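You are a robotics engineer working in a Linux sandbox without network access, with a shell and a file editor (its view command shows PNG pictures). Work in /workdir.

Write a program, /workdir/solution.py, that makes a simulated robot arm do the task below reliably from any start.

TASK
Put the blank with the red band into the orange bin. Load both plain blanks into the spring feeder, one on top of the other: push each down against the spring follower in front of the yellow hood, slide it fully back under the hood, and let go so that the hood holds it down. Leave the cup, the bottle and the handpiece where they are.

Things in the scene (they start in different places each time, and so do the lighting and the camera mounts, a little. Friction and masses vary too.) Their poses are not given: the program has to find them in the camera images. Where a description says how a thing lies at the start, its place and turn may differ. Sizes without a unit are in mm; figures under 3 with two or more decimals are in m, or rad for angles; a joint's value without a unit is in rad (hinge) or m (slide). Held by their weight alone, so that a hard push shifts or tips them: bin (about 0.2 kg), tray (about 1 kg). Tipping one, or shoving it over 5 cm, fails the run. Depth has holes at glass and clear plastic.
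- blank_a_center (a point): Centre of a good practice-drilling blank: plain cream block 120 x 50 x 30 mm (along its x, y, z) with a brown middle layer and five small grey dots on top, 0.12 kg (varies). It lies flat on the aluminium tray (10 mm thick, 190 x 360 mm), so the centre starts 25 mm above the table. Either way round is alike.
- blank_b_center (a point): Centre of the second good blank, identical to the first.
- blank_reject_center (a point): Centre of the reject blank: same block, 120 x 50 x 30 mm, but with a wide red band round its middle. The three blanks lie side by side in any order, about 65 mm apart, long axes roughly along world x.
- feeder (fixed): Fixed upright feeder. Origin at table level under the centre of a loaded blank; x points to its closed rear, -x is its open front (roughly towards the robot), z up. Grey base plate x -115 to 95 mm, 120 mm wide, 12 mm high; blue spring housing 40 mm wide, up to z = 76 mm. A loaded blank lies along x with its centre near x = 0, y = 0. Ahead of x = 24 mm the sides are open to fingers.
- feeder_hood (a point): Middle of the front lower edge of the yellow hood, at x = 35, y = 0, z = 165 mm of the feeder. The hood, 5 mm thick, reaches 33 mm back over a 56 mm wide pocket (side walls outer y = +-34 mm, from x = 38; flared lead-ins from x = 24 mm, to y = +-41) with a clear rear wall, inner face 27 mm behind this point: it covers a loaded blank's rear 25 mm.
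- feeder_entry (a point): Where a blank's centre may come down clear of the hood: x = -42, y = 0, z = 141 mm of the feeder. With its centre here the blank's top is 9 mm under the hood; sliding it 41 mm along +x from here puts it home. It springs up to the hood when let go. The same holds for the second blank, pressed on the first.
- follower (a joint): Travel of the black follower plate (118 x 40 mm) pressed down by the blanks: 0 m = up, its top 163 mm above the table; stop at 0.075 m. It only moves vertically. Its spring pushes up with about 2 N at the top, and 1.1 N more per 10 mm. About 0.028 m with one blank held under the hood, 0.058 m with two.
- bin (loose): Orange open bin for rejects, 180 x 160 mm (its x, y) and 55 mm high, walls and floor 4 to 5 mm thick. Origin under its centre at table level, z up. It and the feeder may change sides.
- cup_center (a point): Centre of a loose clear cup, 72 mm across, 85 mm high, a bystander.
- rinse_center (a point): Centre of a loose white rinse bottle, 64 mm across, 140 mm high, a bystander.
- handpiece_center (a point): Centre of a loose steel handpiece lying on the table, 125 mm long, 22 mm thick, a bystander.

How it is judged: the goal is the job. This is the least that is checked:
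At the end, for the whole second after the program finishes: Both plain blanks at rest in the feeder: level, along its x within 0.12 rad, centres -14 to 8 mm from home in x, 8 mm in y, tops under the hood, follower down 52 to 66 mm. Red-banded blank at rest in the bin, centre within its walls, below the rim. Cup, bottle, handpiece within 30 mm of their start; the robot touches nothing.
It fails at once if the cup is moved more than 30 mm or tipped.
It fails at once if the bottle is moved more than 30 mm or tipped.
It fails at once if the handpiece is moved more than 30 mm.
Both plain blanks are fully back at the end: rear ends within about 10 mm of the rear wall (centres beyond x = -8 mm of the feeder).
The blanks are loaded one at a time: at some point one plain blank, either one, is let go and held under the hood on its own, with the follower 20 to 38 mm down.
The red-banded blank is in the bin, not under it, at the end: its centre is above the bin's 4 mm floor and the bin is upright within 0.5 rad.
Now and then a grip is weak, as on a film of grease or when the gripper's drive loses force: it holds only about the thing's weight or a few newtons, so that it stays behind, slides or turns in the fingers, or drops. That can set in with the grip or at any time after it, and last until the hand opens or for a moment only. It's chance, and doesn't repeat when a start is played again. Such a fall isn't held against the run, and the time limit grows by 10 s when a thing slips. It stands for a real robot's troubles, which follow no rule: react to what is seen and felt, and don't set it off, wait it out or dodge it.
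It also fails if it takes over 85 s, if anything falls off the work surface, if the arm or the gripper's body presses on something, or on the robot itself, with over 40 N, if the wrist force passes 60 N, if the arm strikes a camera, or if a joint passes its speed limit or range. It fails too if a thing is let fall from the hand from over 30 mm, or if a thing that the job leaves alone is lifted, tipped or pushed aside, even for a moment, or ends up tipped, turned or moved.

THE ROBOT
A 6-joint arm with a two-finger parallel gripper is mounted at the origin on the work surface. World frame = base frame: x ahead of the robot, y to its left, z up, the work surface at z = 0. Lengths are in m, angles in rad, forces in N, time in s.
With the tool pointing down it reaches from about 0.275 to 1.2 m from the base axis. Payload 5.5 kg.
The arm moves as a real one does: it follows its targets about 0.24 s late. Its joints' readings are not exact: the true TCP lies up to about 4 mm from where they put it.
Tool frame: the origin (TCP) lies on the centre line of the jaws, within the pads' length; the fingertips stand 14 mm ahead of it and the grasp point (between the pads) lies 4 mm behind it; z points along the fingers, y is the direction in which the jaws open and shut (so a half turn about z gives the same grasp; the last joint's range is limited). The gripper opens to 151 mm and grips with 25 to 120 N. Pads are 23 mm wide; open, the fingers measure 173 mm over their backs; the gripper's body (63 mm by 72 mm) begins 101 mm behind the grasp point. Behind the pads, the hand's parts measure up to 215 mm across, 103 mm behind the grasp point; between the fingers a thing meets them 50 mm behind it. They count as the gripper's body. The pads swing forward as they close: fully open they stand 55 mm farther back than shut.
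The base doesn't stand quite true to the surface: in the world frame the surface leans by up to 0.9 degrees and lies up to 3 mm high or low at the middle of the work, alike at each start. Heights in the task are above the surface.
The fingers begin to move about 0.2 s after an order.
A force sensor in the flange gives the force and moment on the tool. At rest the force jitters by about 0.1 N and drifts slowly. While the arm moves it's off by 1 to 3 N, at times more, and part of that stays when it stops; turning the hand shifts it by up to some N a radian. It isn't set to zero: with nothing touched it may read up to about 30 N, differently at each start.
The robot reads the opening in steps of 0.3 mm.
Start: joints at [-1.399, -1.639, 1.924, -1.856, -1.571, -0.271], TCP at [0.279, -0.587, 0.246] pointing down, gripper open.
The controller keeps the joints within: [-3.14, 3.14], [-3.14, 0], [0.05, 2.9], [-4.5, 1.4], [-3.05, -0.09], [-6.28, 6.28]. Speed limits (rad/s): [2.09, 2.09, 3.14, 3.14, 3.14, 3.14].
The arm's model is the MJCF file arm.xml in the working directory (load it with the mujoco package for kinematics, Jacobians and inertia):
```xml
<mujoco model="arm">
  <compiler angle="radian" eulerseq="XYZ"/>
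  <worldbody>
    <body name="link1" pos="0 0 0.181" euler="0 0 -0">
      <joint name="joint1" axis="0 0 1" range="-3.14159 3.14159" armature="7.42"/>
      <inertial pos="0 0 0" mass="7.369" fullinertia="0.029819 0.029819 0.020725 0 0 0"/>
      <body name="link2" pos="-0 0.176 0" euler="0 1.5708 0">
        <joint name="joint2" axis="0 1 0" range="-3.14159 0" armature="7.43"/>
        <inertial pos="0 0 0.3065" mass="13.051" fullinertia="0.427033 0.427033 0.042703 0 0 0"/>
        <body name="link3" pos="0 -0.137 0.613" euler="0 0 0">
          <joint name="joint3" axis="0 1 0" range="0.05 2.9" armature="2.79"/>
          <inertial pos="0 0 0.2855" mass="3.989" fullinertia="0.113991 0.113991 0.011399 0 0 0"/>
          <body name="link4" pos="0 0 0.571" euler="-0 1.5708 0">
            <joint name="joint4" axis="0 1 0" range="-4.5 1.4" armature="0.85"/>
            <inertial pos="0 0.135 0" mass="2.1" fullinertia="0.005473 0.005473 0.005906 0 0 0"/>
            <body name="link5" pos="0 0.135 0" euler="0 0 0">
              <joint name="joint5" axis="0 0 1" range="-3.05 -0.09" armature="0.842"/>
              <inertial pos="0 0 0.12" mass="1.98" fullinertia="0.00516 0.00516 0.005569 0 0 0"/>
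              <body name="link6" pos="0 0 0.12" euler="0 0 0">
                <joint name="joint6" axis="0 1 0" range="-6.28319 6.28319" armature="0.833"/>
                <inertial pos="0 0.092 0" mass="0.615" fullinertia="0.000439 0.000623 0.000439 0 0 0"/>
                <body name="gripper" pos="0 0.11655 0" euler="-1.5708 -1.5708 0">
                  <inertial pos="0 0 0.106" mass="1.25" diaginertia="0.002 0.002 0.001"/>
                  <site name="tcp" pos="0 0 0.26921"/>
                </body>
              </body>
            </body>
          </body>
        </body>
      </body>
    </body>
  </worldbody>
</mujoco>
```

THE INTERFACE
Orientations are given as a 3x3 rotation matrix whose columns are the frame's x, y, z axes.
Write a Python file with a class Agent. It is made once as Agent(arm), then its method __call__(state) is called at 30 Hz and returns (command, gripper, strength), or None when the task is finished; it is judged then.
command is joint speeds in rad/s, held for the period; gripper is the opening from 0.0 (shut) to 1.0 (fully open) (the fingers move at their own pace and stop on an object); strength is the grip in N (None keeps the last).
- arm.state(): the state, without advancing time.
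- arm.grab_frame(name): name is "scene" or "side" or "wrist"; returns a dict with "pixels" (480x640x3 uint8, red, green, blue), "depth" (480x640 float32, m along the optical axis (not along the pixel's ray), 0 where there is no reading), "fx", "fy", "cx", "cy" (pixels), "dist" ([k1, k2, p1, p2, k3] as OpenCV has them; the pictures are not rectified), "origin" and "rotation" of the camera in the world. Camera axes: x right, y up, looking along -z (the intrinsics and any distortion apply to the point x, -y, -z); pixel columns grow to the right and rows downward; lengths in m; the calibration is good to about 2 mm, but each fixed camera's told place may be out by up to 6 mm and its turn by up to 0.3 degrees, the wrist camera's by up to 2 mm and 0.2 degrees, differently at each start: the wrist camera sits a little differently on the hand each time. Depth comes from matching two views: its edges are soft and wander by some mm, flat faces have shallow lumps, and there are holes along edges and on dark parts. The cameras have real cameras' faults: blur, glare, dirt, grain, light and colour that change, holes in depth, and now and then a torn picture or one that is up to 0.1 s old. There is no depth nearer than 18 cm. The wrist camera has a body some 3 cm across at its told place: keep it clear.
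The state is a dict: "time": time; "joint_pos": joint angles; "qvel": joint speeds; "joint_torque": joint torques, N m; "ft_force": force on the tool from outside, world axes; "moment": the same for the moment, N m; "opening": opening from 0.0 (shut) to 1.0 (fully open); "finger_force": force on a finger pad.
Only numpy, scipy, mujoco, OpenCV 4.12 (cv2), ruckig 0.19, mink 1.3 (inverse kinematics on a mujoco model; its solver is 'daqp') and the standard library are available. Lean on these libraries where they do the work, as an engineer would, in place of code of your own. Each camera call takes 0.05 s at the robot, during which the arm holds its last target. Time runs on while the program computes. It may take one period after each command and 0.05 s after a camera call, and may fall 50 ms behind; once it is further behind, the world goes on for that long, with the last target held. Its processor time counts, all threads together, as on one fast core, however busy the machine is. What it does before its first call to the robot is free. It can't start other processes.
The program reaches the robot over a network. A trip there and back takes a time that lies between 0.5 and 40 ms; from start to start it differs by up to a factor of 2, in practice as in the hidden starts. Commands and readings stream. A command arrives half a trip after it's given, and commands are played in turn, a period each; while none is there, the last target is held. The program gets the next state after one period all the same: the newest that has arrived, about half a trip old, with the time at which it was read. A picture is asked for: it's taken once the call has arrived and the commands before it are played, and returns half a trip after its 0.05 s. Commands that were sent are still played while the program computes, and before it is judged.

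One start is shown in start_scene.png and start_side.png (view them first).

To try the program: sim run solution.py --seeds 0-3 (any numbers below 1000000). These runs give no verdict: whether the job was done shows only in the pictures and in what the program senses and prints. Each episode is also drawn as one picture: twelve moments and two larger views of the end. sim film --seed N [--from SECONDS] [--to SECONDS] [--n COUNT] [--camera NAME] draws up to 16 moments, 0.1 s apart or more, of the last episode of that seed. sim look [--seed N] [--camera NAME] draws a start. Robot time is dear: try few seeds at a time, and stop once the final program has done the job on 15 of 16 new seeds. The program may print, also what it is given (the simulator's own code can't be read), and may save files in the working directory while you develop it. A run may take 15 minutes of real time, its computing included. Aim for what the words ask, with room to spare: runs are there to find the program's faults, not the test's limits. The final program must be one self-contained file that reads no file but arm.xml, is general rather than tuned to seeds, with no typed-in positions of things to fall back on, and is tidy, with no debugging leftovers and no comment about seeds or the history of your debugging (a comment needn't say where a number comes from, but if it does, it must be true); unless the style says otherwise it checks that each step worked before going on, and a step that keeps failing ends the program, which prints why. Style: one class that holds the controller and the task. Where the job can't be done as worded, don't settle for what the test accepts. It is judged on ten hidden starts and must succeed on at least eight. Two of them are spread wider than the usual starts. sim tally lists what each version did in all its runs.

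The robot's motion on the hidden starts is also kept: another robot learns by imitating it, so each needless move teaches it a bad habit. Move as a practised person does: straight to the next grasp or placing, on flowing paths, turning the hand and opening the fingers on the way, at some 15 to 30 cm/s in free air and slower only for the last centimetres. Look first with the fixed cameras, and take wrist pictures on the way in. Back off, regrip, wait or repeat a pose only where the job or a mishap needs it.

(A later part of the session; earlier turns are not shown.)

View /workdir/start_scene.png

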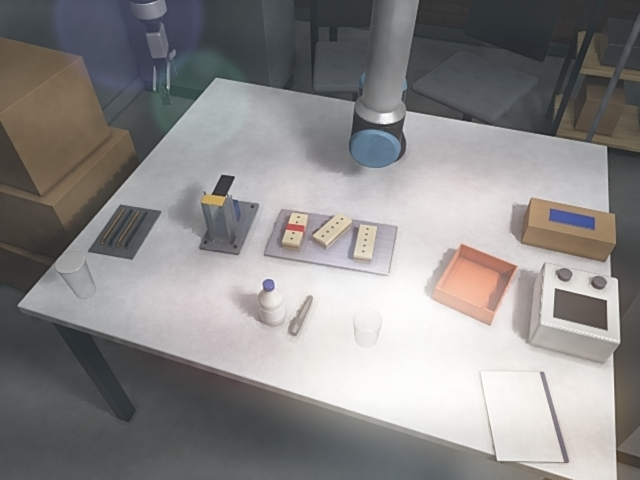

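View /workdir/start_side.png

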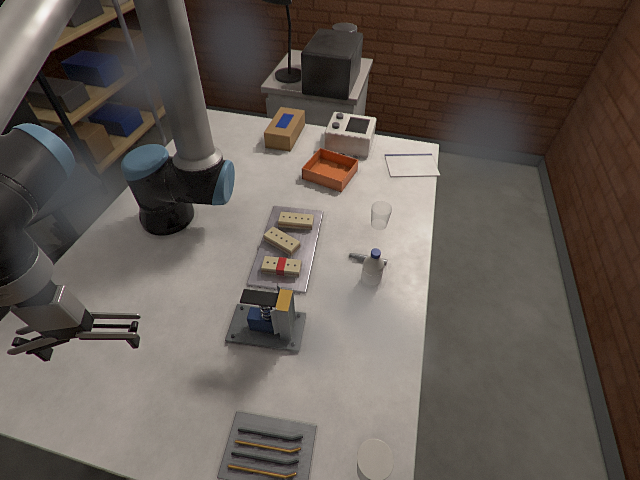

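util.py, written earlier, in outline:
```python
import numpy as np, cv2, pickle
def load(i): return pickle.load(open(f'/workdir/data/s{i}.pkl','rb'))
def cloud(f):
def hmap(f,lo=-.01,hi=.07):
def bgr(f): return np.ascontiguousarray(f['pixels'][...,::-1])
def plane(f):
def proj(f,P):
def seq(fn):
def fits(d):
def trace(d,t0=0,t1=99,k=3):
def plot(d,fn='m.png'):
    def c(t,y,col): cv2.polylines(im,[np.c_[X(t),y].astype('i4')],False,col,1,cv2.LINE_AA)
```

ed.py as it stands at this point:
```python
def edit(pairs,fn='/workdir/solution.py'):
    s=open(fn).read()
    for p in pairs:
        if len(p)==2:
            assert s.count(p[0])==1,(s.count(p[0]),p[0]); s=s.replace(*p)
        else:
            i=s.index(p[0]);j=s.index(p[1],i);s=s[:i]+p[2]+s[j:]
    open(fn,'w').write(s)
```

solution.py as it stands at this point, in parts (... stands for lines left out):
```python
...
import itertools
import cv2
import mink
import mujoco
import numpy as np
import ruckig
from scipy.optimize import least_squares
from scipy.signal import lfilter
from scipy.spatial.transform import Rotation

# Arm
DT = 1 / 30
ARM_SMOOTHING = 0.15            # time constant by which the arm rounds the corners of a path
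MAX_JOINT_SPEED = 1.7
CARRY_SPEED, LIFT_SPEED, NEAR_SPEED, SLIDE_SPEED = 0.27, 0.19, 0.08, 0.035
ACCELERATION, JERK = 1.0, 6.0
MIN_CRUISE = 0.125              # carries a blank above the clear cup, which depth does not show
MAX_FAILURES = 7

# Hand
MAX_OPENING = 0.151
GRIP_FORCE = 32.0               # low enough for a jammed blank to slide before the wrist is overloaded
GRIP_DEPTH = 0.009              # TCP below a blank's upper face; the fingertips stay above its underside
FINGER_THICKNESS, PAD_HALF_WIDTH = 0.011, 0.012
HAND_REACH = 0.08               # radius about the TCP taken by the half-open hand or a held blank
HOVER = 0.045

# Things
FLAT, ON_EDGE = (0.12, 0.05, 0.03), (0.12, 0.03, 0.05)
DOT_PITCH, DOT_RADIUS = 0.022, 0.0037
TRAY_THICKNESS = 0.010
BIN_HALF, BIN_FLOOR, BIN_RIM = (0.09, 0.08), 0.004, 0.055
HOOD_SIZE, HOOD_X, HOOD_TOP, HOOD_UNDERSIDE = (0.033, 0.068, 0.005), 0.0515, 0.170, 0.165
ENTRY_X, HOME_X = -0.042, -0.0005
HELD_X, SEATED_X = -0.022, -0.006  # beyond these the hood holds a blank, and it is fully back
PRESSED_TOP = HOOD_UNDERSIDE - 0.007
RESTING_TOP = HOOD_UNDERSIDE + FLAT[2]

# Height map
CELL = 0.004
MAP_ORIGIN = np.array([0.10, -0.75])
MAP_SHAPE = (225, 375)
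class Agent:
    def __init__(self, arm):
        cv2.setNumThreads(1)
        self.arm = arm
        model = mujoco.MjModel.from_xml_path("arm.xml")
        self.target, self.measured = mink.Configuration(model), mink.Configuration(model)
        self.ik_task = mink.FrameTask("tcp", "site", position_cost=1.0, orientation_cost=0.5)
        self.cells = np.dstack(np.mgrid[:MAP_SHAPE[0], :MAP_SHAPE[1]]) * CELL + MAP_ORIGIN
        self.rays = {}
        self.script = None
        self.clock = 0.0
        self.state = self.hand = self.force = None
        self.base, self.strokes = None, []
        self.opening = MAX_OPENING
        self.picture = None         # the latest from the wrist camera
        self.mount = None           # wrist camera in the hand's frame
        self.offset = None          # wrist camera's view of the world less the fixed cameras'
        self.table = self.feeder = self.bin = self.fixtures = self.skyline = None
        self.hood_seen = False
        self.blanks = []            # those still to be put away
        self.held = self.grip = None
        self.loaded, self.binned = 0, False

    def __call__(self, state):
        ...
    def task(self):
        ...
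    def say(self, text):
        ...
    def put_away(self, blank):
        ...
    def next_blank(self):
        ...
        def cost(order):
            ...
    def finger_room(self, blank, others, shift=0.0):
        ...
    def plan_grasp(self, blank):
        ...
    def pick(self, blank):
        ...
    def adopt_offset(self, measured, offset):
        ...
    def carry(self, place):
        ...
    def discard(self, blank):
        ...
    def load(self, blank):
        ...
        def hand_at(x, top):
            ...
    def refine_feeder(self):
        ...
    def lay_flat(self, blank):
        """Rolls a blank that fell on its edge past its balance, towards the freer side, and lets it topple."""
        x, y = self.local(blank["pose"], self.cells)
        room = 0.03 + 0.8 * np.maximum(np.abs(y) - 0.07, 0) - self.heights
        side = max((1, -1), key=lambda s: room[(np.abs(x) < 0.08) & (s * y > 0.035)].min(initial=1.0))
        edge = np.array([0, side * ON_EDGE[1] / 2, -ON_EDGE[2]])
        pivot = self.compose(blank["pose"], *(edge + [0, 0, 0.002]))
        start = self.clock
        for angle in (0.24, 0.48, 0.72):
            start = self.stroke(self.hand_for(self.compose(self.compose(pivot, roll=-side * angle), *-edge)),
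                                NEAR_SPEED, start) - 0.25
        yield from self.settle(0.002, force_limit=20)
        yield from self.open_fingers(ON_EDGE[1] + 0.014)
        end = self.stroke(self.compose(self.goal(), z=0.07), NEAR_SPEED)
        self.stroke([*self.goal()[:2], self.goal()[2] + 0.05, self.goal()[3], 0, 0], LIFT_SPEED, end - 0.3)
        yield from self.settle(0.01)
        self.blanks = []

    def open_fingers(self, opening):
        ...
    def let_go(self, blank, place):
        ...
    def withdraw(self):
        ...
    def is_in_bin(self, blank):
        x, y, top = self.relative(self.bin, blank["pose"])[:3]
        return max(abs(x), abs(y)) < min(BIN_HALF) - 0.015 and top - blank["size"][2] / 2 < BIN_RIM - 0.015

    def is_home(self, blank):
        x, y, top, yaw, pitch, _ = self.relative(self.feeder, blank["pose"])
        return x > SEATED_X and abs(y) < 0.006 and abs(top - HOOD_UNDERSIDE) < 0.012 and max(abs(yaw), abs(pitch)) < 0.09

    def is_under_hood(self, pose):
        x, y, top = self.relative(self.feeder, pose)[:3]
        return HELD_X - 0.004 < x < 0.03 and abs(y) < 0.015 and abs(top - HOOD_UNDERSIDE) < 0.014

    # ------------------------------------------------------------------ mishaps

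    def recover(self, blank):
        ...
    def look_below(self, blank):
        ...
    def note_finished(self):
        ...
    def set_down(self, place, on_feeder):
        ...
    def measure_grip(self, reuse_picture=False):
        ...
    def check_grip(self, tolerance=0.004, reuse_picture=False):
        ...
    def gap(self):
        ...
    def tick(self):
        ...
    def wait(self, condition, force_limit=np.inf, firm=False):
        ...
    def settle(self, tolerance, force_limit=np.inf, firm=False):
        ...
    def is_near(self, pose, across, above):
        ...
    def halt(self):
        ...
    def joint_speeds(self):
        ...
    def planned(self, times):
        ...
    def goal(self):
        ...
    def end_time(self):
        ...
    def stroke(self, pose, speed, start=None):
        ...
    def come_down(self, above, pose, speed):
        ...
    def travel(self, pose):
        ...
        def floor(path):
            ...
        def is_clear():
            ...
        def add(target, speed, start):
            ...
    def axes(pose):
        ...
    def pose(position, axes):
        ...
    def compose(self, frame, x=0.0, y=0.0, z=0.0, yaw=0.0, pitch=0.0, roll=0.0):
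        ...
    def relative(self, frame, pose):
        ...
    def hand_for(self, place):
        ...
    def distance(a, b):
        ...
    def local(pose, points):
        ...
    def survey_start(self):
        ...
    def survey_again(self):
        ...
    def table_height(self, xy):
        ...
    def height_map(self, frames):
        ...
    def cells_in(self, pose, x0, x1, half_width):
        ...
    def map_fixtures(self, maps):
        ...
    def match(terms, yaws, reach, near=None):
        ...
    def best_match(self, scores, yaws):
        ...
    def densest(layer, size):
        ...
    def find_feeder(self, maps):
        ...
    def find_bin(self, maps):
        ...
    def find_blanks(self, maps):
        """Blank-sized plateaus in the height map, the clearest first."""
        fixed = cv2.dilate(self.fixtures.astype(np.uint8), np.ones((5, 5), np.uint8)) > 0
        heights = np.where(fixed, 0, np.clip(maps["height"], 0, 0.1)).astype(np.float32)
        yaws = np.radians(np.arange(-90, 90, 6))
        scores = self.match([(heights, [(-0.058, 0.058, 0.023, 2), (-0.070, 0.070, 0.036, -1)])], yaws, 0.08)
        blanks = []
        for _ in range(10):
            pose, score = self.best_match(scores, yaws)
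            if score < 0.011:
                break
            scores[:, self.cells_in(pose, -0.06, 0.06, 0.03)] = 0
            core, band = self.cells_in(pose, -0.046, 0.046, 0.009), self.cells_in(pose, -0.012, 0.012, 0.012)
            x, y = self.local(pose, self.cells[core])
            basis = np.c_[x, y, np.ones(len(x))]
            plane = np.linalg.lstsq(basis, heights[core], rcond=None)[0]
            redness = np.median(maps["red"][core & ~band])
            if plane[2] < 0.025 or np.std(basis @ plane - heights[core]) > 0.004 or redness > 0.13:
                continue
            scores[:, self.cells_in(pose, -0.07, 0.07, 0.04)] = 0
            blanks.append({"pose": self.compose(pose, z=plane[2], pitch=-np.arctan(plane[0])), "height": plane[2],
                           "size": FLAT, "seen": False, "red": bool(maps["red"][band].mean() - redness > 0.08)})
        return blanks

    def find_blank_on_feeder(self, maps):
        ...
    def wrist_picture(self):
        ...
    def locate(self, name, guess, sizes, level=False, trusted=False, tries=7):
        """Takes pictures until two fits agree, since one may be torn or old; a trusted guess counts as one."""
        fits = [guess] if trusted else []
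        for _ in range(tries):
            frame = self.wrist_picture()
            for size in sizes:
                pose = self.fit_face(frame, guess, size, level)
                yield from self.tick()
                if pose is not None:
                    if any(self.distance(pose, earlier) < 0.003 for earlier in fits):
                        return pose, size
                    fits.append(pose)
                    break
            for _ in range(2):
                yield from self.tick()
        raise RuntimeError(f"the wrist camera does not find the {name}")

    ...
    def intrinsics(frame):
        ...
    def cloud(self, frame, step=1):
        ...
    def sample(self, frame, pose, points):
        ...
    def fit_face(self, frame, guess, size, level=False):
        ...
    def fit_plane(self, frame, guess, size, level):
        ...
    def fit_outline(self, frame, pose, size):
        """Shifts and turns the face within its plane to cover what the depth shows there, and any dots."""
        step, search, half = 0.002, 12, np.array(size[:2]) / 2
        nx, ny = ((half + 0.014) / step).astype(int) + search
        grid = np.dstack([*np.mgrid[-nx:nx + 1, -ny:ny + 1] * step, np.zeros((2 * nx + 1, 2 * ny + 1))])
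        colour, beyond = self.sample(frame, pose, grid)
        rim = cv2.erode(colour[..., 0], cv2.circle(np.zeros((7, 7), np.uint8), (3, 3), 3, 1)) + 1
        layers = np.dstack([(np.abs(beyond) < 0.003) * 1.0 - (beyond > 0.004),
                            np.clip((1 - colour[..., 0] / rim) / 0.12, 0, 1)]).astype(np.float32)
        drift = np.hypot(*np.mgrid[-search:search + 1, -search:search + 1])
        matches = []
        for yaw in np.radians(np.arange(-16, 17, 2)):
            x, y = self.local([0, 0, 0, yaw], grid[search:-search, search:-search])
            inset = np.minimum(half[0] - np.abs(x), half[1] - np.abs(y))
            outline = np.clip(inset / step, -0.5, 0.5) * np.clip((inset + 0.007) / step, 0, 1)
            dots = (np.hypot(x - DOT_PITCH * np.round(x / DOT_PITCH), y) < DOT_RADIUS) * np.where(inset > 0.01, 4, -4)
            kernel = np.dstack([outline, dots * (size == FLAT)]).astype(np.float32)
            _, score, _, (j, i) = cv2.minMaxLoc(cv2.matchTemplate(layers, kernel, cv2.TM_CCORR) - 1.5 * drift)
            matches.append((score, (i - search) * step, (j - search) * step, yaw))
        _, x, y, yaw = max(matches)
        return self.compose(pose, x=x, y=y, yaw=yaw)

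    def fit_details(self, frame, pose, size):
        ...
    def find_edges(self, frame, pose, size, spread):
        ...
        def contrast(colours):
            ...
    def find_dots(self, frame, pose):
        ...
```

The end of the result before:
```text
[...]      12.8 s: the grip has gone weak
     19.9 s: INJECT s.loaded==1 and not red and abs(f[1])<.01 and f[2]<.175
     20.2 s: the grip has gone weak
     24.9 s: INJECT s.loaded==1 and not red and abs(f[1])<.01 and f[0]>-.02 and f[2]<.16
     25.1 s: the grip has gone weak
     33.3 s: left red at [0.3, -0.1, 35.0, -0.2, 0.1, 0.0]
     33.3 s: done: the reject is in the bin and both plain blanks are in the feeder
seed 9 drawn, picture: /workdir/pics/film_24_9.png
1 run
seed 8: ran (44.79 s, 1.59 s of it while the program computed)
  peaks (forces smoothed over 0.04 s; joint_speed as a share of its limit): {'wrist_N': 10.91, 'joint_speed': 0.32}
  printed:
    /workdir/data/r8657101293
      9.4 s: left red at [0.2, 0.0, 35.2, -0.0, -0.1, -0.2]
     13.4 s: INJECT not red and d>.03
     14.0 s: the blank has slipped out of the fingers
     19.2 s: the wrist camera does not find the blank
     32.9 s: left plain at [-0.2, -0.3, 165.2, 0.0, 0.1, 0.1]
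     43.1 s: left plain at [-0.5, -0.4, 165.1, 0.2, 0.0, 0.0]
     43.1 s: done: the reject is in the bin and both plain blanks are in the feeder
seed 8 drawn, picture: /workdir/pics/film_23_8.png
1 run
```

```bash
cd /workdir; python -c "
from util import *
fits('r8657102000');plot('r8657102000','m2.png');print();fits('r8657101293')
"; sim film --seed 8 --from 13.2 --to 25 --n 16 --camera side;  sim film --seed 9 --from 7.5 --to 26 --n 16 --camera wrist
```

View /workdir/m2.png

```text
4 2.60 blank 0.05 [ 484.  -186.    38.4  -36.     0.     0. ] [ 487.9 -188.    35.9  -33.8   -0.1    0.2]
5 2.77 blank 0.05 [ 484.  -186.    38.4  -36.     0.     0. ] [ 488.2 -188.    35.9  -34.    -0.1    0.2]
6 4.93 grip 0.05 [ 0. -0.  9.  0.  0.  0.] [-0.1 -0.7  8.7  0.5 -0.1 -0.3]
7 6.70 hood 0.068 [535.1 235.9 168.2  -9.    0.    0. ] [532.8 236.  166.8  -5.9   0.    0. ]
8 6.87 hood 0.068 [535.1 235.9 168.2  -9.    0.    0. ] [533.5 236.  167.1  -5.9   0.    0. ]
8 6.96 grip 0.05 [-0.1 -0.7  8.7  0.5 -0.1 -0.3] [-0.  -0.6  5.7  0.2 -0.5 -0.1]
9 7.66 grip 0.05 [-0.  -0.6  5.7  0.2 -0.5 -0.1] [-0.  -0.7  5.8  0.2 -0.7 -0.2]
9 7.76 hood 0.068 [533.5 236.  167.1  -5.9   0.    0. ] [533.4 236.  167.   -6.    0.    0. ]
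10 7.96 grip 0.05 [-0.  -0.7  5.8  0.2 -0.7 -0.2] [-0.3 -0.5  9.1  0.2 -0.9 -0.3]
11 9.16 blank 0.05 [440.7 245.7 192.1  -6.    0.    0. ] [439.2 245.4 187.6  -6.4  -2.9  -0.3]
12 9.32 blank 0.05 [440.7 245.7 192.1  -6.    0.    0. ] [440.5 244.7 189.5  -7.3  -0.4  -0.3]
13 9.43 blank 0.05 [440.5 244.7 189.5  -7.3  -0.4  -0.3] [440.5 244.7 189.5  -7.3  -0.4  -0.2]
14 10.08 grip 0.05 [-0.  0.  9. -0.  0.  0.] [-0.2 -0.6  8.3 -0.  -0.2  0. ]
15 10.18 hood 0.068 [533.4 236.  167.1  -6.    0.    0. ] [533.3 236.  167.1  -6.    0.    0. ]
15 10.28 grip 0.05 [-0.2 -0.6  8.3 -0.  -0.2  0. ] [-0.1 -0.7  8.3 -0.  -0.1 -0.1]
16 10.32 grip 0.05 [-0.1 -0.7  8.3 -0.  -0.1 -0.1] [-0.2 -0.6  8.2 -0.  -0.2 -0.1]
16 10.42 hood 0.068 [533.3 236.  167.1  -6.    0.    0. ] [533.3 235.9 167.1  -6.    0.    0. ]
17 11.48 grip 0.05 [-0.2 -0.6  8.2 -0.  -0.2 -0.1] [-0.3 -0.6 11.   0.2 -0.6 -0.1]
18 12.85 blank 0.05 [470.9 242.5 162.1  -6.    0.    0. ] None
18 12.94 blank 0.03 [470.9 242.5 162.1  -6.    0.    0. ] None
19 13.04 blank 0.05 [470.9 242.5 162.1  -6.    0.    0. ] [491.7 240.5 161.8  -6.4  -0.5  -0.2]
20 13.21 blank 0.05 [470.9 242.5 162.1  -6.    0.    0. ] [491.5 240.5 161.8  -6.7  -0.5  -0.2]
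21 15.21 blank 0.05 [488.2 -52.   36.6   6.    0.    0. ] [491.  -51.4  36.4   0.4  -0.2  -0.4]
22 15.38 blank 0.05 [488.2 -52.   36.6   6.    0.    0. ] [490.6 -51.3  36.3   0.7  -0.2  -0.1]
23 17.68 grip 0.05 [ 0. -0.  9.  0.  0.  0.] [-0.7 -0.6  8.6  0.3  0.   0. ]
24 19.07 hood 0.068 [533.3 235.9 167.1  -6.    0.    0. ] [532.9 236.3 166.9  -5.6   0.    0. ]
24 19.18 grip 0.05 [-0.7 -0.6  8.6  0.3  0.   0. ] [-0.5 -0.6  8.6  0.1  0.  -0.3]
25 19.81 grip 0.05 [-0.5 -0.6  8.6  0.1  0.  -0.3] [-0.7 -0.6  8.6  0.2 -0.3 -0. ]
25 19.91 hood 0.068 [532.9 236.3 166.9  -5.6   0.    0. ] [533.4 236.  166.9  -6.1   0.    0. ]
26 20.18 grip 0.05 [-0.7 -0.6  8.6  0.2 -0.3 -0. ] [-0.4 -0.4 13.7  0.1 -0.5 -0.4]
27 21.44 blank 0.05 [440.4 246.  191.9  -6.1   0.    0. ] [439.1 246.  190.6  -8.5  -2.4   0.1]
28 21.61 blank 0.05 [440.4 246.  191.9  -6.1   0.    0. ] [439.5 245.9 191.5  -8.4  -0.3  -0.3]
29 21.71 blank 0.05 [439.5 245.9 191.5  -8.4  -0.3  -0.3] [439.5 245.9 191.5  -8.4  -0.3   0.1]
30 22.48 grip 0.05 [ 0. -0.  9. -0.  0.  0.] [-0.3 -0.5  8.9 -0.2 -0.1 -0.3]
31 22.57 hood 0.068 [533.4 236.  166.9  -6.1   0.    0. ] [533.3 236.  167.   -5.9   0.    0. ]
31 22.68 grip 0.05 [-0.3 -0.5  8.9 -0.2 -0.1 -0.3] [-0.2 -0.6  9.  -0.2  0.  -0.3]
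32 23.27 grip 0.05 [-0.2 -0.6  9.  -0.2  0.  -0.3] [-0.3 -0.6  9.  -0.2 -0.3 -0.2]
32 23.38 hood 0.068 [533.3 236.  167.   -5.9   0.    0. ] [533.4 236.  167.   -6.    0.    0. ]
33 23.84 grip 0.05 [-0.3 -0.6  9.  -0.2 -0.3 -0.2] [-0.3 -0.6  9.  -0.2 -0.5 -0.4]
34 25.21 blank 0.05 [471.2 242.5 162.   -6.    0.    0. ] [493.6 240.4 161.8  -6.6  -0.4  -0.3]
35 25.38 blank 0.05 [471.2 242.5 162.   -6.    0.    0. ] [491.7 240.7 161.8  -6.4  -0.5   0. ]
36 27.01 blank 0.05 [500.2  60.   37.3 -18.    0.    0. ] [501.   52.4  36.8 -12.1  -0.2  -0.6]
37 27.18 blank 0.05 [500.2  60.   37.3 -18.    0.    0. ] [500.6  52.7  36.6 -12.2  -0.2  -0.4]
38 29.51 grip 0.05 [0. 0. 9. 0. 0. 0.] [-1.  -0.8  8.9  0.2  0.6  0.1]
39 31.54 grip 0.05 [-1.  -0.8  8.9  0.2  0.6  0.1] [-1.2 -0.6  8.7  0.3  0.3  0.2]
40 33.17 blank 0.05 [ 560.2 -384.    29.2   10.     0.     0. ] [ 560.6 -384.1   30.2    9.8    0.1    0. ]

4 2.94 blank 0.05 [ 468. -154.   37.   -6.    0.    0.] [ 464.8 -144.9   37.     0.7    0.1    0.5]
5 3.12 blank 0.05 [ 468. -154.   37.   -6.    0.    0.] [ 465.2 -144.9   37.     0.6   -0.1    0.4]
6 5.47 grip 0.05 [-0. -0.  9.  0.  0.  0.] [-0.4  0.6  8.5  0.3  0.3 -0.6]
7 7.65 grip 0.05 [-0.4  0.6  8.5  0.3  0.3 -0.6] [-0.   0.6  8.4  0.2  0.2 -0.8]
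8 9.32 blank 0.05 [537.2 347.1  30.8 -14.    0.    0. ] [537.4 347.1  32.  -14.   -0.1  -0.2]
9 10.90 blank 0.05 [477.2  71.1  36.7  -6.    0.    0. ] [473.8  69.8  37.6  -7.2  -0.1  -0.6]
10 11.08 blank 0.05 [477.2  71.1  36.7  -6.    0.    0. ] [474.2  68.4  37.3  -5.8  -0.1  -0.2]
11 13.22 grip 0.05 [ 0.  0.  9. -0.  0. -0.] [-1.4  0.4  8.2 -0.4 -0.   0.1]
16 17.68 blank 0.05 [189.2 131.1  94.5  54.    0.1   0. ] None
16 17.79 blank 0.03 [189.2 131.1  94.5  54.    0.1   0. ] None
17 17.89 blank 0.05 [189.2 131.1  94.5  54.    0.1   0. ] None
17 18.01 blank 0.03 [189.2 131.1  94.5  54.    0.1   0. ] None
18 18.11 blank 0.05 [189.2 131.1  94.5  54.    0.1   0. ] None
18 18.22 blank 0.03 [189.2 131.1  94.5  54.    0.1   0. ] None
19 18.32 blank 0.05 [189.2 131.1  94.5  54.    0.1   0. ] None
19 18.43 blank 0.03 [189.2 131.1  94.5  54.    0.1   0. ] None
20 18.52 blank 0.05 [189.2 131.1  94.5  54.    0.1   0. ] None
20 18.64 blank 0.03 [189.2 131.1  94.5  54.    0.1   0. ] None
21 18.74 blank 0.05 [189.2 131.1  94.5  54.    0.1   0. ] None
21 18.85 blank 0.03 [189.2 131.1  94.5  54.    0.1   0. ] None
22 18.95 blank 0.05 [189.2 131.1  94.5  54.    0.1   0. ] None
22 19.06 blank 0.03 [189.2 131.1  94.5  54.    0.1   0. ] None
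23 19.39 blank 0.05 [189.2 131.1  94.5  54.    0.1   0. ] None
23 19.50 blank 0.03 [189.2 131.1  94.5  54.    0.1   0. ] None
24 19.60 blank 0.05 [189.2 131.1  94.5  54.    0.1   0. ] None
24 19.71 blank 0.03 [189.2 131.1  94.5  54.    0.1   0. ] None
25 19.81 blank 0.05 [189.2 131.1  94.5  54.    0.1   0. ] None
25 19.93 blank 0.03 [189.2 131.1  94.5  54.    0.1   0. ] None
26 20.29 blank 0.05 [189.2 131.1  94.5  54.    0.1   0. ] None
26 20.40 blank 0.03 [189.2 131.1  94.5  54.    0.1   0. ] None
27 20.50 blank 0.05 [189.2 131.1  94.5  54.    0.1   0. ] None
27 20.61 blank 0.03 [189.2 131.1  94.5  54.    0.1   0. ] None
28 20.71 blank 0.05 [189.2 131.1  94.5  54.    0.1   0. ] None
28 20.82 blank 0.03 [189.2 131.1  94.5  54.    0.1   0. ] None
29 21.82 blank 0.05 [189.2 131.1  94.5  54.    0.1   0. ] None
29 21.93 blank 0.03 [189.2 131.1  94.5  54.    0.1   0. ] None
30 22.03 blank 0.05 [189.2 131.1  94.5  54.    0.1   0. ] None
30 22.14 blank 0.03 [189.2 131.1  94.5  54.    0.1   0. ] None
31 22.24 blank 0.05 [189.2 131.1  94.5  54.    0.1   0. ] None
31 22.36 blank 0.03 [189.2 131.1  94.5  54.    0.1   0. ] None
36 25.18 blank 0.05 [489.2 -52.9  65.9  -6.    0.6  -0. ] [479.5 -63.4  67.4  -0.4   0.2  -0.4]
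37 25.36 blank 0.05 [489.2 -52.9  65.9  -6.    0.6  -0. ] [479.2 -63.7  67.2   0.3  -0.1  -0.3]
38 27.70 grip 0.05 [ 0. -0.  9. -0.  0.  0.] [-0.5  0.8  8.2 -0.2 -0.   0.1]
39 28.88 hood 0.068 [ 583.  -323.6  167.7   15.     0.     0. ] [ 588.1 -324.8  166.6   15.1    0.     0. ]
40 29.06 hood 0.068 [ 583.  -323.6  167.7   15.     0.     0. ] [ 588.1 -325.2  166.6   15.2    0.     0. ]
40 29.17 grip 0.05 [-0.5  0.8  8.2 -0.2 -0.   0.1] [-0.2  0.7  8.1 -0.2 -0.   0.3]
41 29.80 grip 0.05 [-0.2  0.7  8.1 -0.2 -0.   0.3] [-0.3  0.7  8.1 -0.4 -0.1  0.1]
41 29.91 hood 0.068 [ 588.1 -325.2  166.6   15.2    0.     0. ] [ 587.8 -323.6  166.4   15.1    0.     0. ]
42 30.34 grip 0.05 [-0.3  0.7  8.1 -0.4 -0.1  0.1] [-0.3  0.6  8.1 -0.3 -0.3  0.2]
43 32.82 blank 0.05 [ 537.6 -337.1  161.6   15.1    0.     0. ] [ 537.9 -337.4  161.7   15.1    0.1    0.1]
48 35.43 blank 0.05 [489.2 -44.9  36.5 -24.    0.8   0. ] [486.5 -43.6  37.2 -24.1  -0.2  -0. ]
49 35.61 blank 0.05 [489.2 -44.9  36.5 -24.    0.8   0. ] [486.9 -43.3  37.2 -24.4  -0.1   0. ]
50 37.75 grip 0.05 [0. 0. 9. 0. 0. 0.] [-0.3  0.5  8.4  0.1 -0.  -0.1]
51 39.19 hood 0.068 [ 587.8 -323.6  166.6   15.1    0.     0. ] [ 588.2 -324.9  166.6   15.1    0.     0. ]
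51 39.30 grip 0.05 [-0.3  0.5  8.4  0.1 -0.  -0.1] [ 0.1  0.8  8.4 -0.3 -0.1 -0.2]
52 39.93 grip 0.05 [ 0.1  0.8  8.4 -0.3 -0.1 -0.2] [ 0.1  0.7  8.3 -0.4 -0.3 -0.1]
52 40.05 hood 0.068 [ 588.2 -324.9  166.6   15.1    0.     0. ] [ 587.6 -323.7  166.4   15.1    0.     0. ]
53 40.48 grip 0.05 [ 0.1  0.7  8.3 -0.4 -0.3 -0.1] [ 0.1  0.7  8.4 -0.4 -0.3 -0. ]
54 42.96 blank 0.05 [ 537.4 -337.2  161.6   15.1    0.     0. ] [ 537.5 -337.6  161.7   15.3    0.     0. ]
picture: /workdir/pics/part_0_8.png
picture: /workdir/pics/part_1_9.png
```

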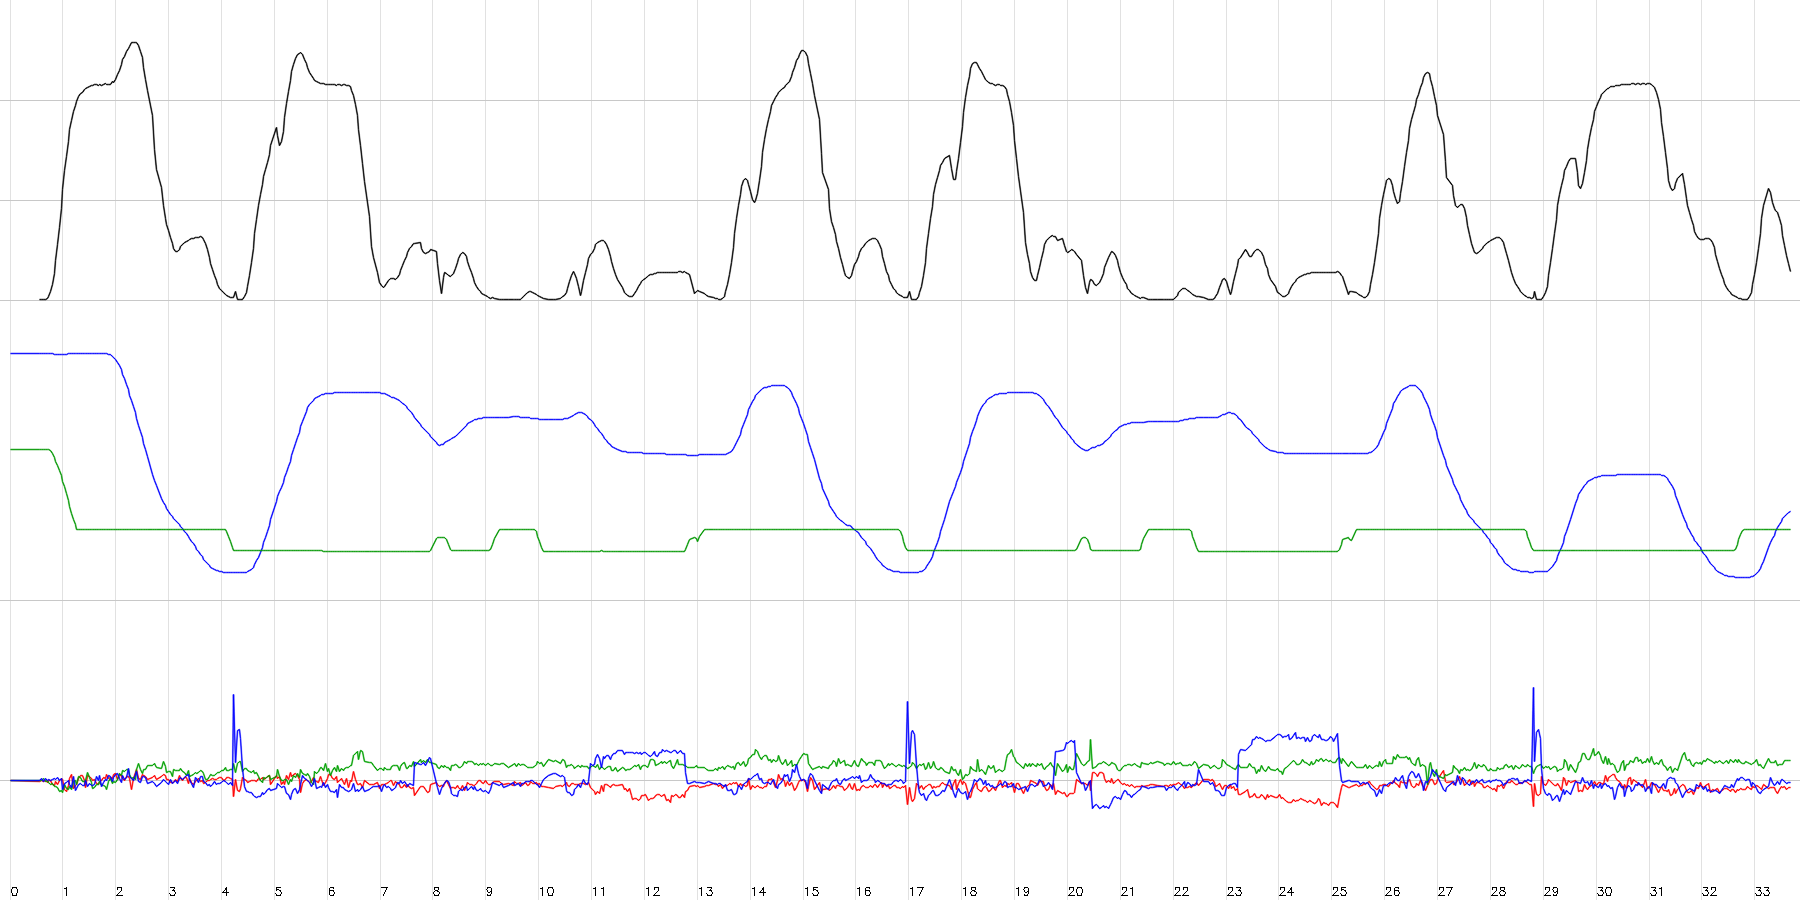

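```bash
cd /workdir; python -c "
from util import *
sheet('r8657102000',[18,19,34,35],depth=(.14,.18))"
```

View /workdir/m.png

View /workdir/pics/part_0_8.png

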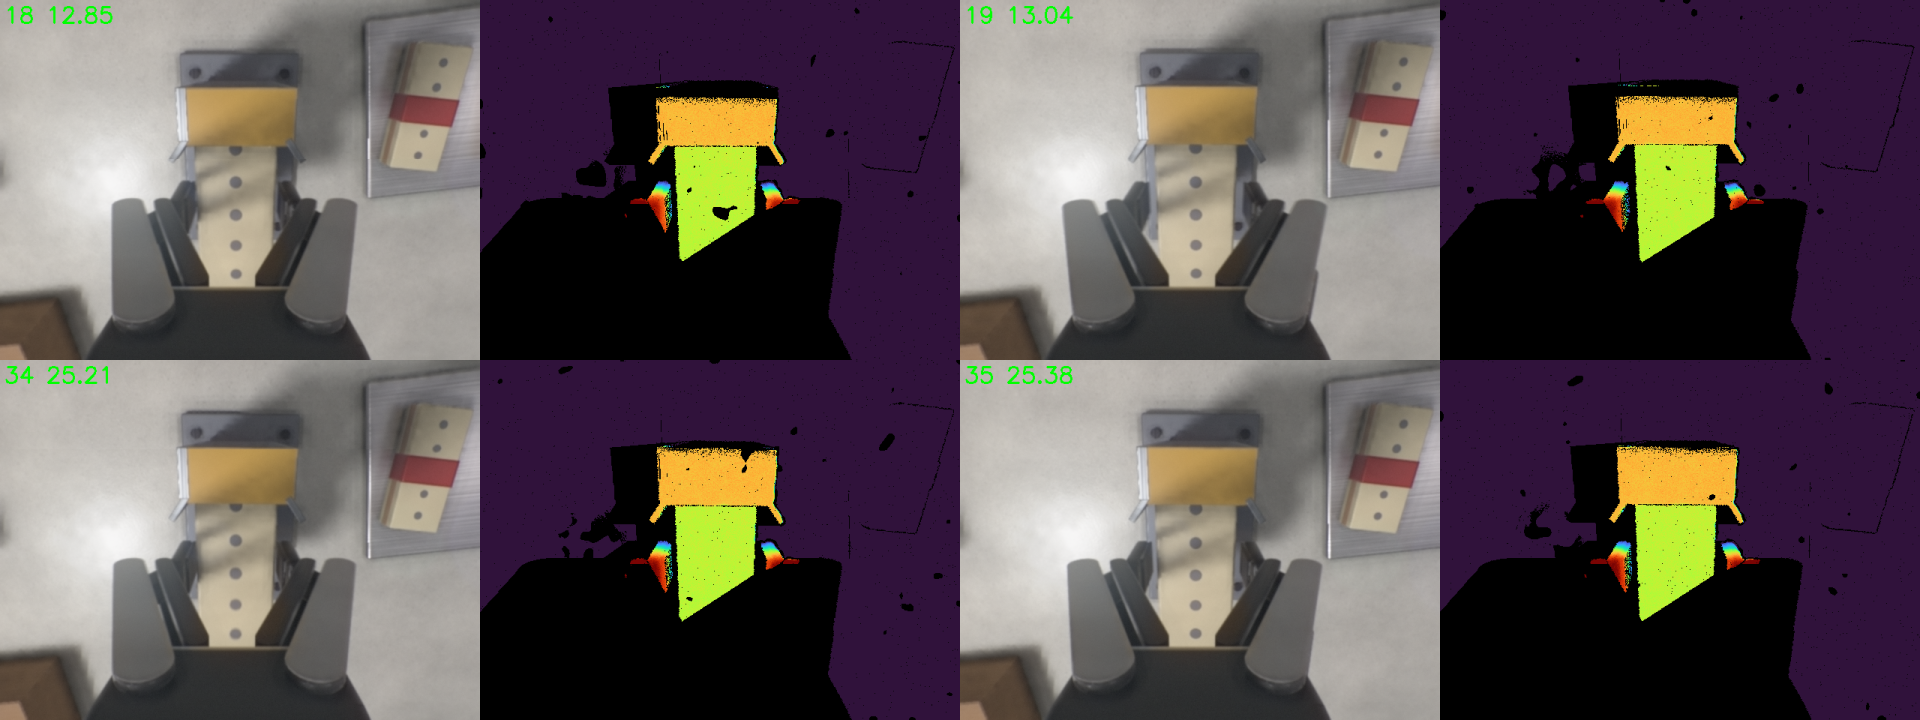

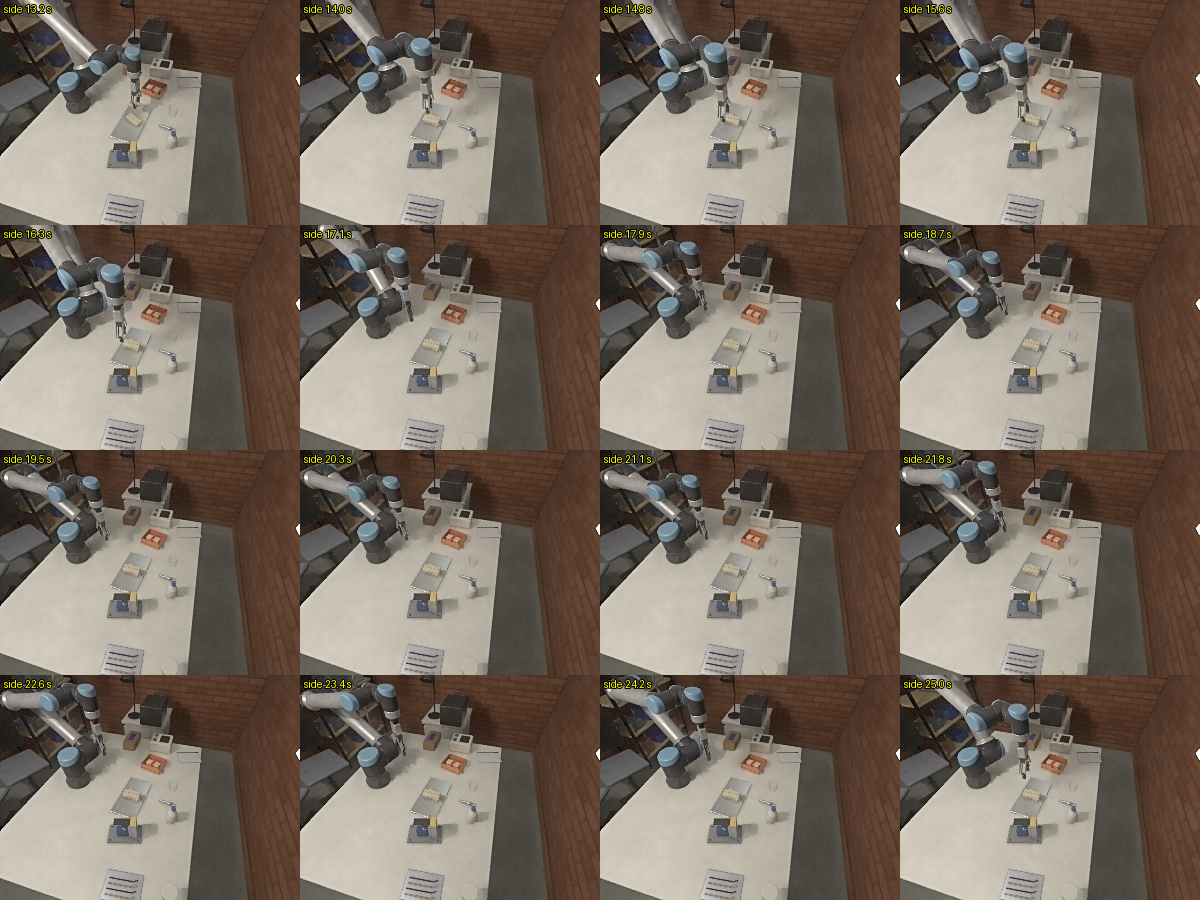

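```bash
cd /workdir; cat > t5.py <<'E'
from util import *
from solution import *
a=Agent(None);rows=[]
for d,ns in (('r8657102000',(19,35)),('r8220839603',(24,))):
  for n,t,o,R,g,size,lv,r,F in seq(f'data/{d}/fits.pkl'):
    if n not in ns or size!=FLAT: continue
    f=pickle.load(open(f'data/{d}/f{n:03d}.pkl','rb'))[2];f={**f,'pixels':cv2.GaussianBlur(f['pixels'],(0,0),1)}
    pose=a.fit_plane(f,g,size,lv)
    grid=np.dstack([*np.mgrid[-49:50,-31:32]*.002,np.zeros((99,63))]);c,b=a.sample(f,pose,grid)
    rim=cv2.erode(c[...,0],cv2.circle(np.zeros((7,7),np.uint8),(3,3),3,1))+1
    L=[(abs(b)<.003)*1.-(b>.004),np.clip((1-c[...,0]/rim)/.12,0,1)]
    rows+=[c[...,0],L[0]*127+127,L[1]*255]
cv2.imwrite('m.png',cv2.resize(np.hstack(rows).astype('u1'),None,fx=3,fy=3,interpolation=0))
E
python t5.py
```

View /workdir/m.png

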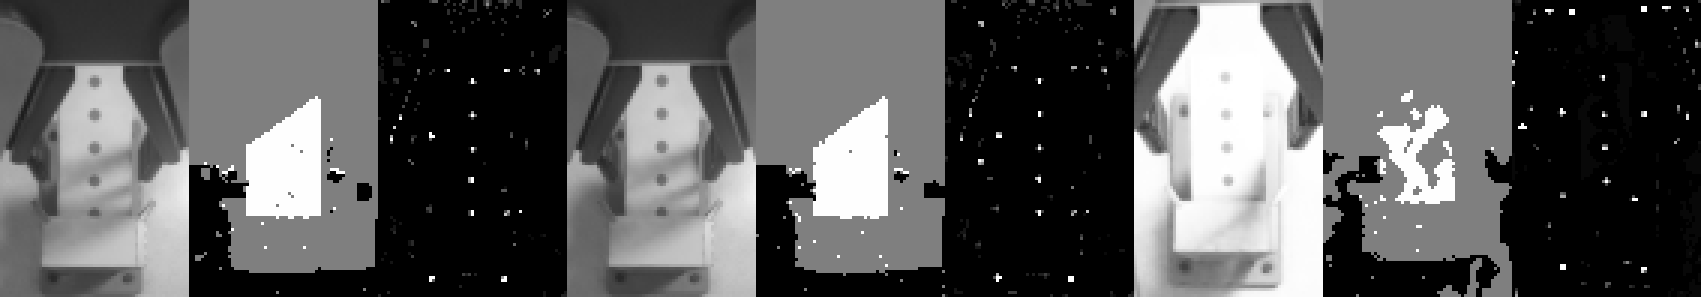

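```bash
cd /workdir; python - <<'E'
from ed import edit
edit([
("(np.abs(beyond) < 0.003) * 1.0 - (beyond > 0.004)","(np.abs(beyond) < 0.003) - 0.5 * (beyond > 0.004)"),
("np.clip((1 - colour[..., 0] / rim) / 0.12, 0, 1)]","np.clip((rim - colour[..., 0] - 2) / (0.1 * rim + 2), 0, 1)]"),
("(3, 3), 3, 1)) + 1","(3, 3), 3, 1))"),
("np.where(inset > 0.01, 4, -4)","np.where(inset > 0.01, 14, -14)"),
('''                if pose is not None:
                    if any''','''                if pose is not None and (level or not self.is_through_wall(pose)):
                    if any'''),
("    def is_under_hood(self, pose):","""    def is_through_wall(self, pose):
        return self.is_under_hood(pose) and self.relative(self.feeder, pose)[0] > WALL_X + 0.004

    def is_under_hood(self, pose):"""),
("ENTRY_X, HOME_X = -0.042, -0.0005","ENTRY_X, HOME_X, WALL_X = -0.042, -0.0005, 0.002  # of a blank's centre, in the feeder"),
("        blanks = []\n","        scores[:, np.linalg.norm(self.cells, axis=2) < MIN_REACH] = 0\n        blanks = []\n"),
("if plane[2] < 0.025 or","if not 0.025 < plane[2] < 0.08 or"),
("MAX_JOINT_SPEED = 1.7\n","MAX_JOINT_SPEED = 1.7\nMIN_REACH = 0.285\n"),
])
E
cat > refit2.py <<'E'
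from util import *
from solution import *
import sys,glob,os
a=Agent(None);N=0
for d in sorted(glob.glob('data/r*')):
  for n,t,o,R,g,size,lv,r,F in seq(f'{d}/fits.pkl'):
    f={**pickle.load(open(f'{d}/f{n:03d}.pkl','rb'))[2],'origin':o,'rotation':R}
    q=a.fit_face(f,g,size,lv);N+=1
    s=lambda r:'None' if r is None else str(((r if np.linalg.norm(o)<.3 else a.relative(g,r))*U).round(1))
    if (q is None)!=(r is None) or (q is not None and a.distance(q,r)>.0025):
      print(d[5:],n,'hood' if lv else 'grip' if np.linalg.norm(o)<.3 else 'blank',size[1],s(r),'->',s(q))
print(N)
E
OMP_NUM_THREADS=1 python refit2.py; python -c "
from util import *
trace('r8657102000',5,7,2);trace('r8657102000',10.8,11.6,1)" | cut -d']' -f1,3-
```

```text
r8220839603 7 hood 0.068 None -> [-1.1  0.3 -1.2  3.4  0.   0. ]
r8220839603 13 blank 0.05 [14.   0.2 -0.1  0.8 -0.3  0.4] -> [ 0.3 -0.1 -0.2  0.6 -0.3  0.4]
r8220839603 14 blank 0.05 None -> [ 0.2 -0.  -0.3  0.6 -0.4 -0.3]
r8220839603 15 blank 0.05 [14.1  0.2 -0.2  0.6 -0.3  0.5] -> [ 0.3 -0.1 -0.2  0.5 -0.3  0.5]
r8220839603 18 grip 0.05 None -> [-0.9 -0.2  8.6 -0.2  0.3 -0.2]
r8220839603 21 grip 0.05 [ 0.6  0.9  8.6 -3.5  0.2 -0.1] -> [-0.7 -0.3  8.6 -0.4  0.2 -0.1]
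r8220839603 24 blank 0.05 None -> [-1.1 -0.9 -0.1  1.8 -0.5 -0.1]
r8220839603 25 blank 0.05 [13.5 -0.1  0.   1.3 -0.4  0.2] -> [-0.4 -0.8 -0.1  1.7 -0.4  0.2]
r8220839603 26 blank 0.05 None -> [-0.3 -0.8 -0.1  1.7 -0.3  0.2]
r8220839603 27 blank 0.05 None -> [-0.5 -0.8 -0.1  1.6 -0.3  0.1]
r8220839603 28 blank 0.05 [12.9 -0.3 -0.   1.4 -0.1  0.3] -> [-0.3 -0.7 -0.1  1.7 -0.1  0.3]
r8220839729 5 blank 0.05 None -> [ 3.6  5.8  4.6  3.1 -0.1  0.3]
r8220839729 13 blank 0.05 [14.2 -0.8 -0.1  2.7 -0.5  0.2] -> [ 0.5 -1.3 -0.2  1.7 -0.5  0.2]
r8220839729 14 blank 0.05 [13.1 -0.9 -0.1  2.2 -0.3  0.2] -> [ 0.5 -1.4 -0.2  1.8 -0.3  0.2]
r8220839729 30 blank 0.05 [15.1  0.   0.1  0.8 -0.4  0.1] -> [ 1.6  0.1  0.  -0.3 -0.4  0.1]
r8220839729 31 blank 0.05 [13.8 -0.   0.1  0.5 -0.2 -0.2] -> [ 1.5 -0.   0.1 -0.3 -0.2 -0.2]
r8220839729 32 blank 0.05 [ 3.2 -0.8  0.1  1.2 -0.1 -0. ] -> [ 4.4 -5.2  0.1  6.6 -0.1 -0. ]
r8508252726 18 blank 0.05 [-4.8 -2.5 -0.6 -1.6 -0.  -0.1] -> [-4.8 -3.9 -0.6  1.  -0.  -0.1]
r8508330041 27 grip 0.05 [-0.   0.1  8.6 -0.4 -0.2 -0.1] -> [21.8  0.   8.7 -0.7 -0.2 -0.1]
r8508330041 28 grip 0.05 [ 0.1  0.2  8.6 -0.5 -0.1  0.3] -> [21.8 -0.   8.7 -0.7 -0.1  0.3]
r8548793206 19 blank 0.05 [ 1.5 -6.9 -0.1  1.6 -0.1 -0.2] -> [ 8.  -5.4 -0.1  1.5 -0.1 -0.2]
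r8657102000 18 blank 0.05 None -> [ 0.5  0.1 -0.4 -0.2 -0.4 -0. ]
r8657102000 18 blank 0.03 None -> [18.3 10.1 -0.2 -1.1 -0.6  0.3]
r8657102000 19 blank 0.05 [20.9  0.2 -0.3 -0.4 -0.5 -0.2] -> [-0.4  0.2 -0.5 -0.2 -0.5 -0.2]
r8657102000 20 blank 0.05 [20.8  0.2 -0.2 -0.7 -0.5 -0.2] -> [-0.2  0.2 -0.4 -0.2 -0.5 -0.2]
r8657102000 34 blank 0.05 [22.5  0.3 -0.2 -0.6 -0.4 -0.3] -> [ 1.1  0.3 -0.4 -0.2 -0.4 -0.3]
r8657102000 35 blank 0.05 [20.6  0.3 -0.2 -0.4 -0.5  0. ] -> [-1.1  0.3 -0.4 -0.1 -0.5  0. ]
307
5.07 [ 486.8 -164.9  103.4  -32.7   -0.1    0.2] [ 0.3  1.7 -0.6] 49.0 33.8 True
5.13 [ 485.9 -156.1  112.9  -32.2   -0.1    0.2] [-0.8 -0.  -1.2] 49.0 33.8 True
5.20 [ 484.7 -145.1  122.6  -31.6   -0.1    0.2] [-0.7  0.1 -1.1] 49.0 33.8 True
5.27 [ 483.5 -132.   133.1  -30.8   -0.1    0.2] [ 0.  -0.8 -2.3] 49.0 33.8 True
5.33 [ 482.3 -117.1  144.4  -30.    -0.1    0.2] [ 0.6 -0.2 -2.4] 49.0 33.8 True
5.40 [ 480.9 -101.1  156.1  -29.1   -0.1    0.2] [ 1.1  0.3 -1.4] 49.0 33.8 True
5.47 [479.4 -84.4 167.9 -28.1  -0.1   0.2] [ 0.1  0.4 -1.5] 49.0 33.8 True
5.53 [477.8 -67.2 178.9 -27.1  -0.1   0.2] [-0.6  1.   0.7] 49.0 33.8 True
5.60 [476.1 -49.6 188.2 -26.1  -0.1   0.2] [0.2 0.7 0.1] 49.0 33.8 True
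5.67 [474.3 -31.9 195.2 -25.1  -0.1   0.2] [-0.4  0.6 -0.3] 49.0 33.8 True
5.73 [472.3 -14.1 199.9 -24.1  -0.1   0.1] [ 0.5 -0.8 -0.4] 49.0 33.8 True
5.80 [470.3   3.8 202.9 -23.1  -0.1   0.1] [-0.2  1.  -1.4] 49.0 33.8 True
5.87 [468.4  21.7 204.7 -22.1  -0.1   0.1] [ 0.6  2.1 -1. ] 49.7 9.2 True
5.93 [466.4  39.6 205.8 -21.1  -0.1   0.1] [-0.9  1.6 -0.5] 48.4 40.3 True
6.00 [464.5  57.4 206.5 -20.   -0.1   0.1] [ 0.2  1.4 -0.8] 48.4 40.3 True
6.07 [462.6  75.3 206.9 -19.   -0.1   0.1] [ 0.9  0.7 -1.8] 48.4 40.3 True
6.13 [460.7  93.1 207.1 -18.   -0.    0.1] [ 0.2  2.  -2. ] 48.4 40.3 True
6.20 [458.9 111.  207.3 -17.   -0.    0.1] [-0.3  2.4 -3. ] 48.4 40.3 True
6.27 [457.  128.8 207.4 -16.   -0.    0.1] [ 0.3  1.9 -1.2] 48.4 40.3 True
6.33 [455.2 146.6 207.4 -14.9  -0.    0.1] [-0.8  2.  -1.6] 48.4 40.3 True
6.40 [453.3 164.4 207.5 -13.9  -0.    0. ] [-1.2  2.  -1.9] 48.4 40.3 True
6.47 [451.4 181.9 207.5 -12.9  -0.    0. ] [-0.2  2.4 -1.7] 48.4 40.3 True
6.53 [449.6 198.5 207.5 -12.   -0.    0. ] [ 0.1  4.4 -2. ] 48.4 40.3 True
6.60 [447.9 213.2 207.5 -11.1  -0.    0. ] [-0.8  3.5 -1.9] 48.4 40.3 True
6.67 [446.4 225.2 207.5 -10.4   0.    0. ] [-1.2  4.7 -1. ] 48.4 40.3 True
6.80 [444.2 240.3 207.5  -9.6   0.    0. ] [-0.8  2.9 -1.5] 48.4 40.3 True
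6.87 [443.6 244.3 207.5  -9.3   0.    0. ] [-0.7  2.4 -1.2] 48.4 40.3 True
6.99 [443.1 248.2 207.2  -9.1   0.    0. ] [-1.4  1.9 -0.9] 48.4 40.3 True
10.82 [440.8 246.  187.1  -6.4   0.    0. ] [-0.5  2.5 -0.7] 48.7 37.1 True
10.85 [440.7 246.  186.3  -6.3   0.    0. ] [-0.6  2.2  0. ] 48.7 37.1 True
10.88 [440.7 246.1 185.1  -6.3   0.1   0.1] [-0.7  2.2 -0.5] 48.7 37.1 True
10.92 [440.7 246.2 183.7  -6.2   0.1   0.1] [-0.5  2.3 -0.7] 48.7 37.1 True
10.95 [440.7 246.2 181.9  -6.2   0.1   0.1] [-0.4  2.  -0.2] 48.7 37.1 True
10.98 [440.7 246.3 180.1  -6.1   0.1   0.1] [-1.2  2.1  2.7] 48.7 37.4 True
11.02 [440.8 246.3 178.1  -6.1   0.1   0.1] [-1.6  2.4  2.4] 48.7 37.4 True
11.05 [440.9 246.3 175.9  -6.1   0.1   0.1] [-2.   2.3  2.6] 48.7 37.4 True
11.08 [440.9 246.3 173.6  -6.1   0.1   0.1] [-2.3  2.1  3.5] 48.7 37.4 True
11.12 [440.9 246.3 171.2  -6.1   0.1   0.1] [-2.   2.6  4.2] 48.7 37.6 True
11.15 [440.9 246.4 168.8  -6.1   0.1   0.1] [-2.3  1.8  3.6] 48.7 37.6 True
11.18 [440.9 246.4 166.3  -6.1   0.1   0.1] [-0.9  2.2  2.1] 49.7 15.9 True
11.22 [440.9 246.4 163.8  -6.    0.1   0.1] [-1.9  1.9  3.9] 48.7 40.5 True
11.25 [440.9 246.4 161.4  -6.    0.2   0.1] [-0.8  1.8  3.6] 48.7 40.5 True
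11.28 [440.9 246.4 159.   -6.    0.2   0.1] [-0.8  2.1  4.1] 48.7 40.5 True
11.32 [440.9 246.4 156.9  -6.    0.2   0.1] [-0.9  2.2  4. ] 48.7 40.5 True
11.35 [440.9 246.4 155.1  -6.    0.1   0.1] [-1.2  2.2  3.5] 48.7 40.5 True
11.38 [440.9 246.4 153.5  -6.    0.2   0.1] [-0.9  1.5  4. ] 48.7 40.6 True
11.42 [440.9 246.4 152.2  -6.    0.2   0.1] [-0.8  1.6  4.4] 48.7 40.6 True
11.45 [440.9 246.4 151.1  -6.    0.2   0.1] [-0.9  2.   4.5] 48.7 40.6 True
11.48 [440.9 246.4 150.3  -6.    0.2   0.1] [-0.9  1.5  4.9] 48.7 40.6 True
11.58 [440.9 246.4 148.6  -6.    0.1   0.1] [-0.8  2.2  4.8] 48.7 40.6 True
```

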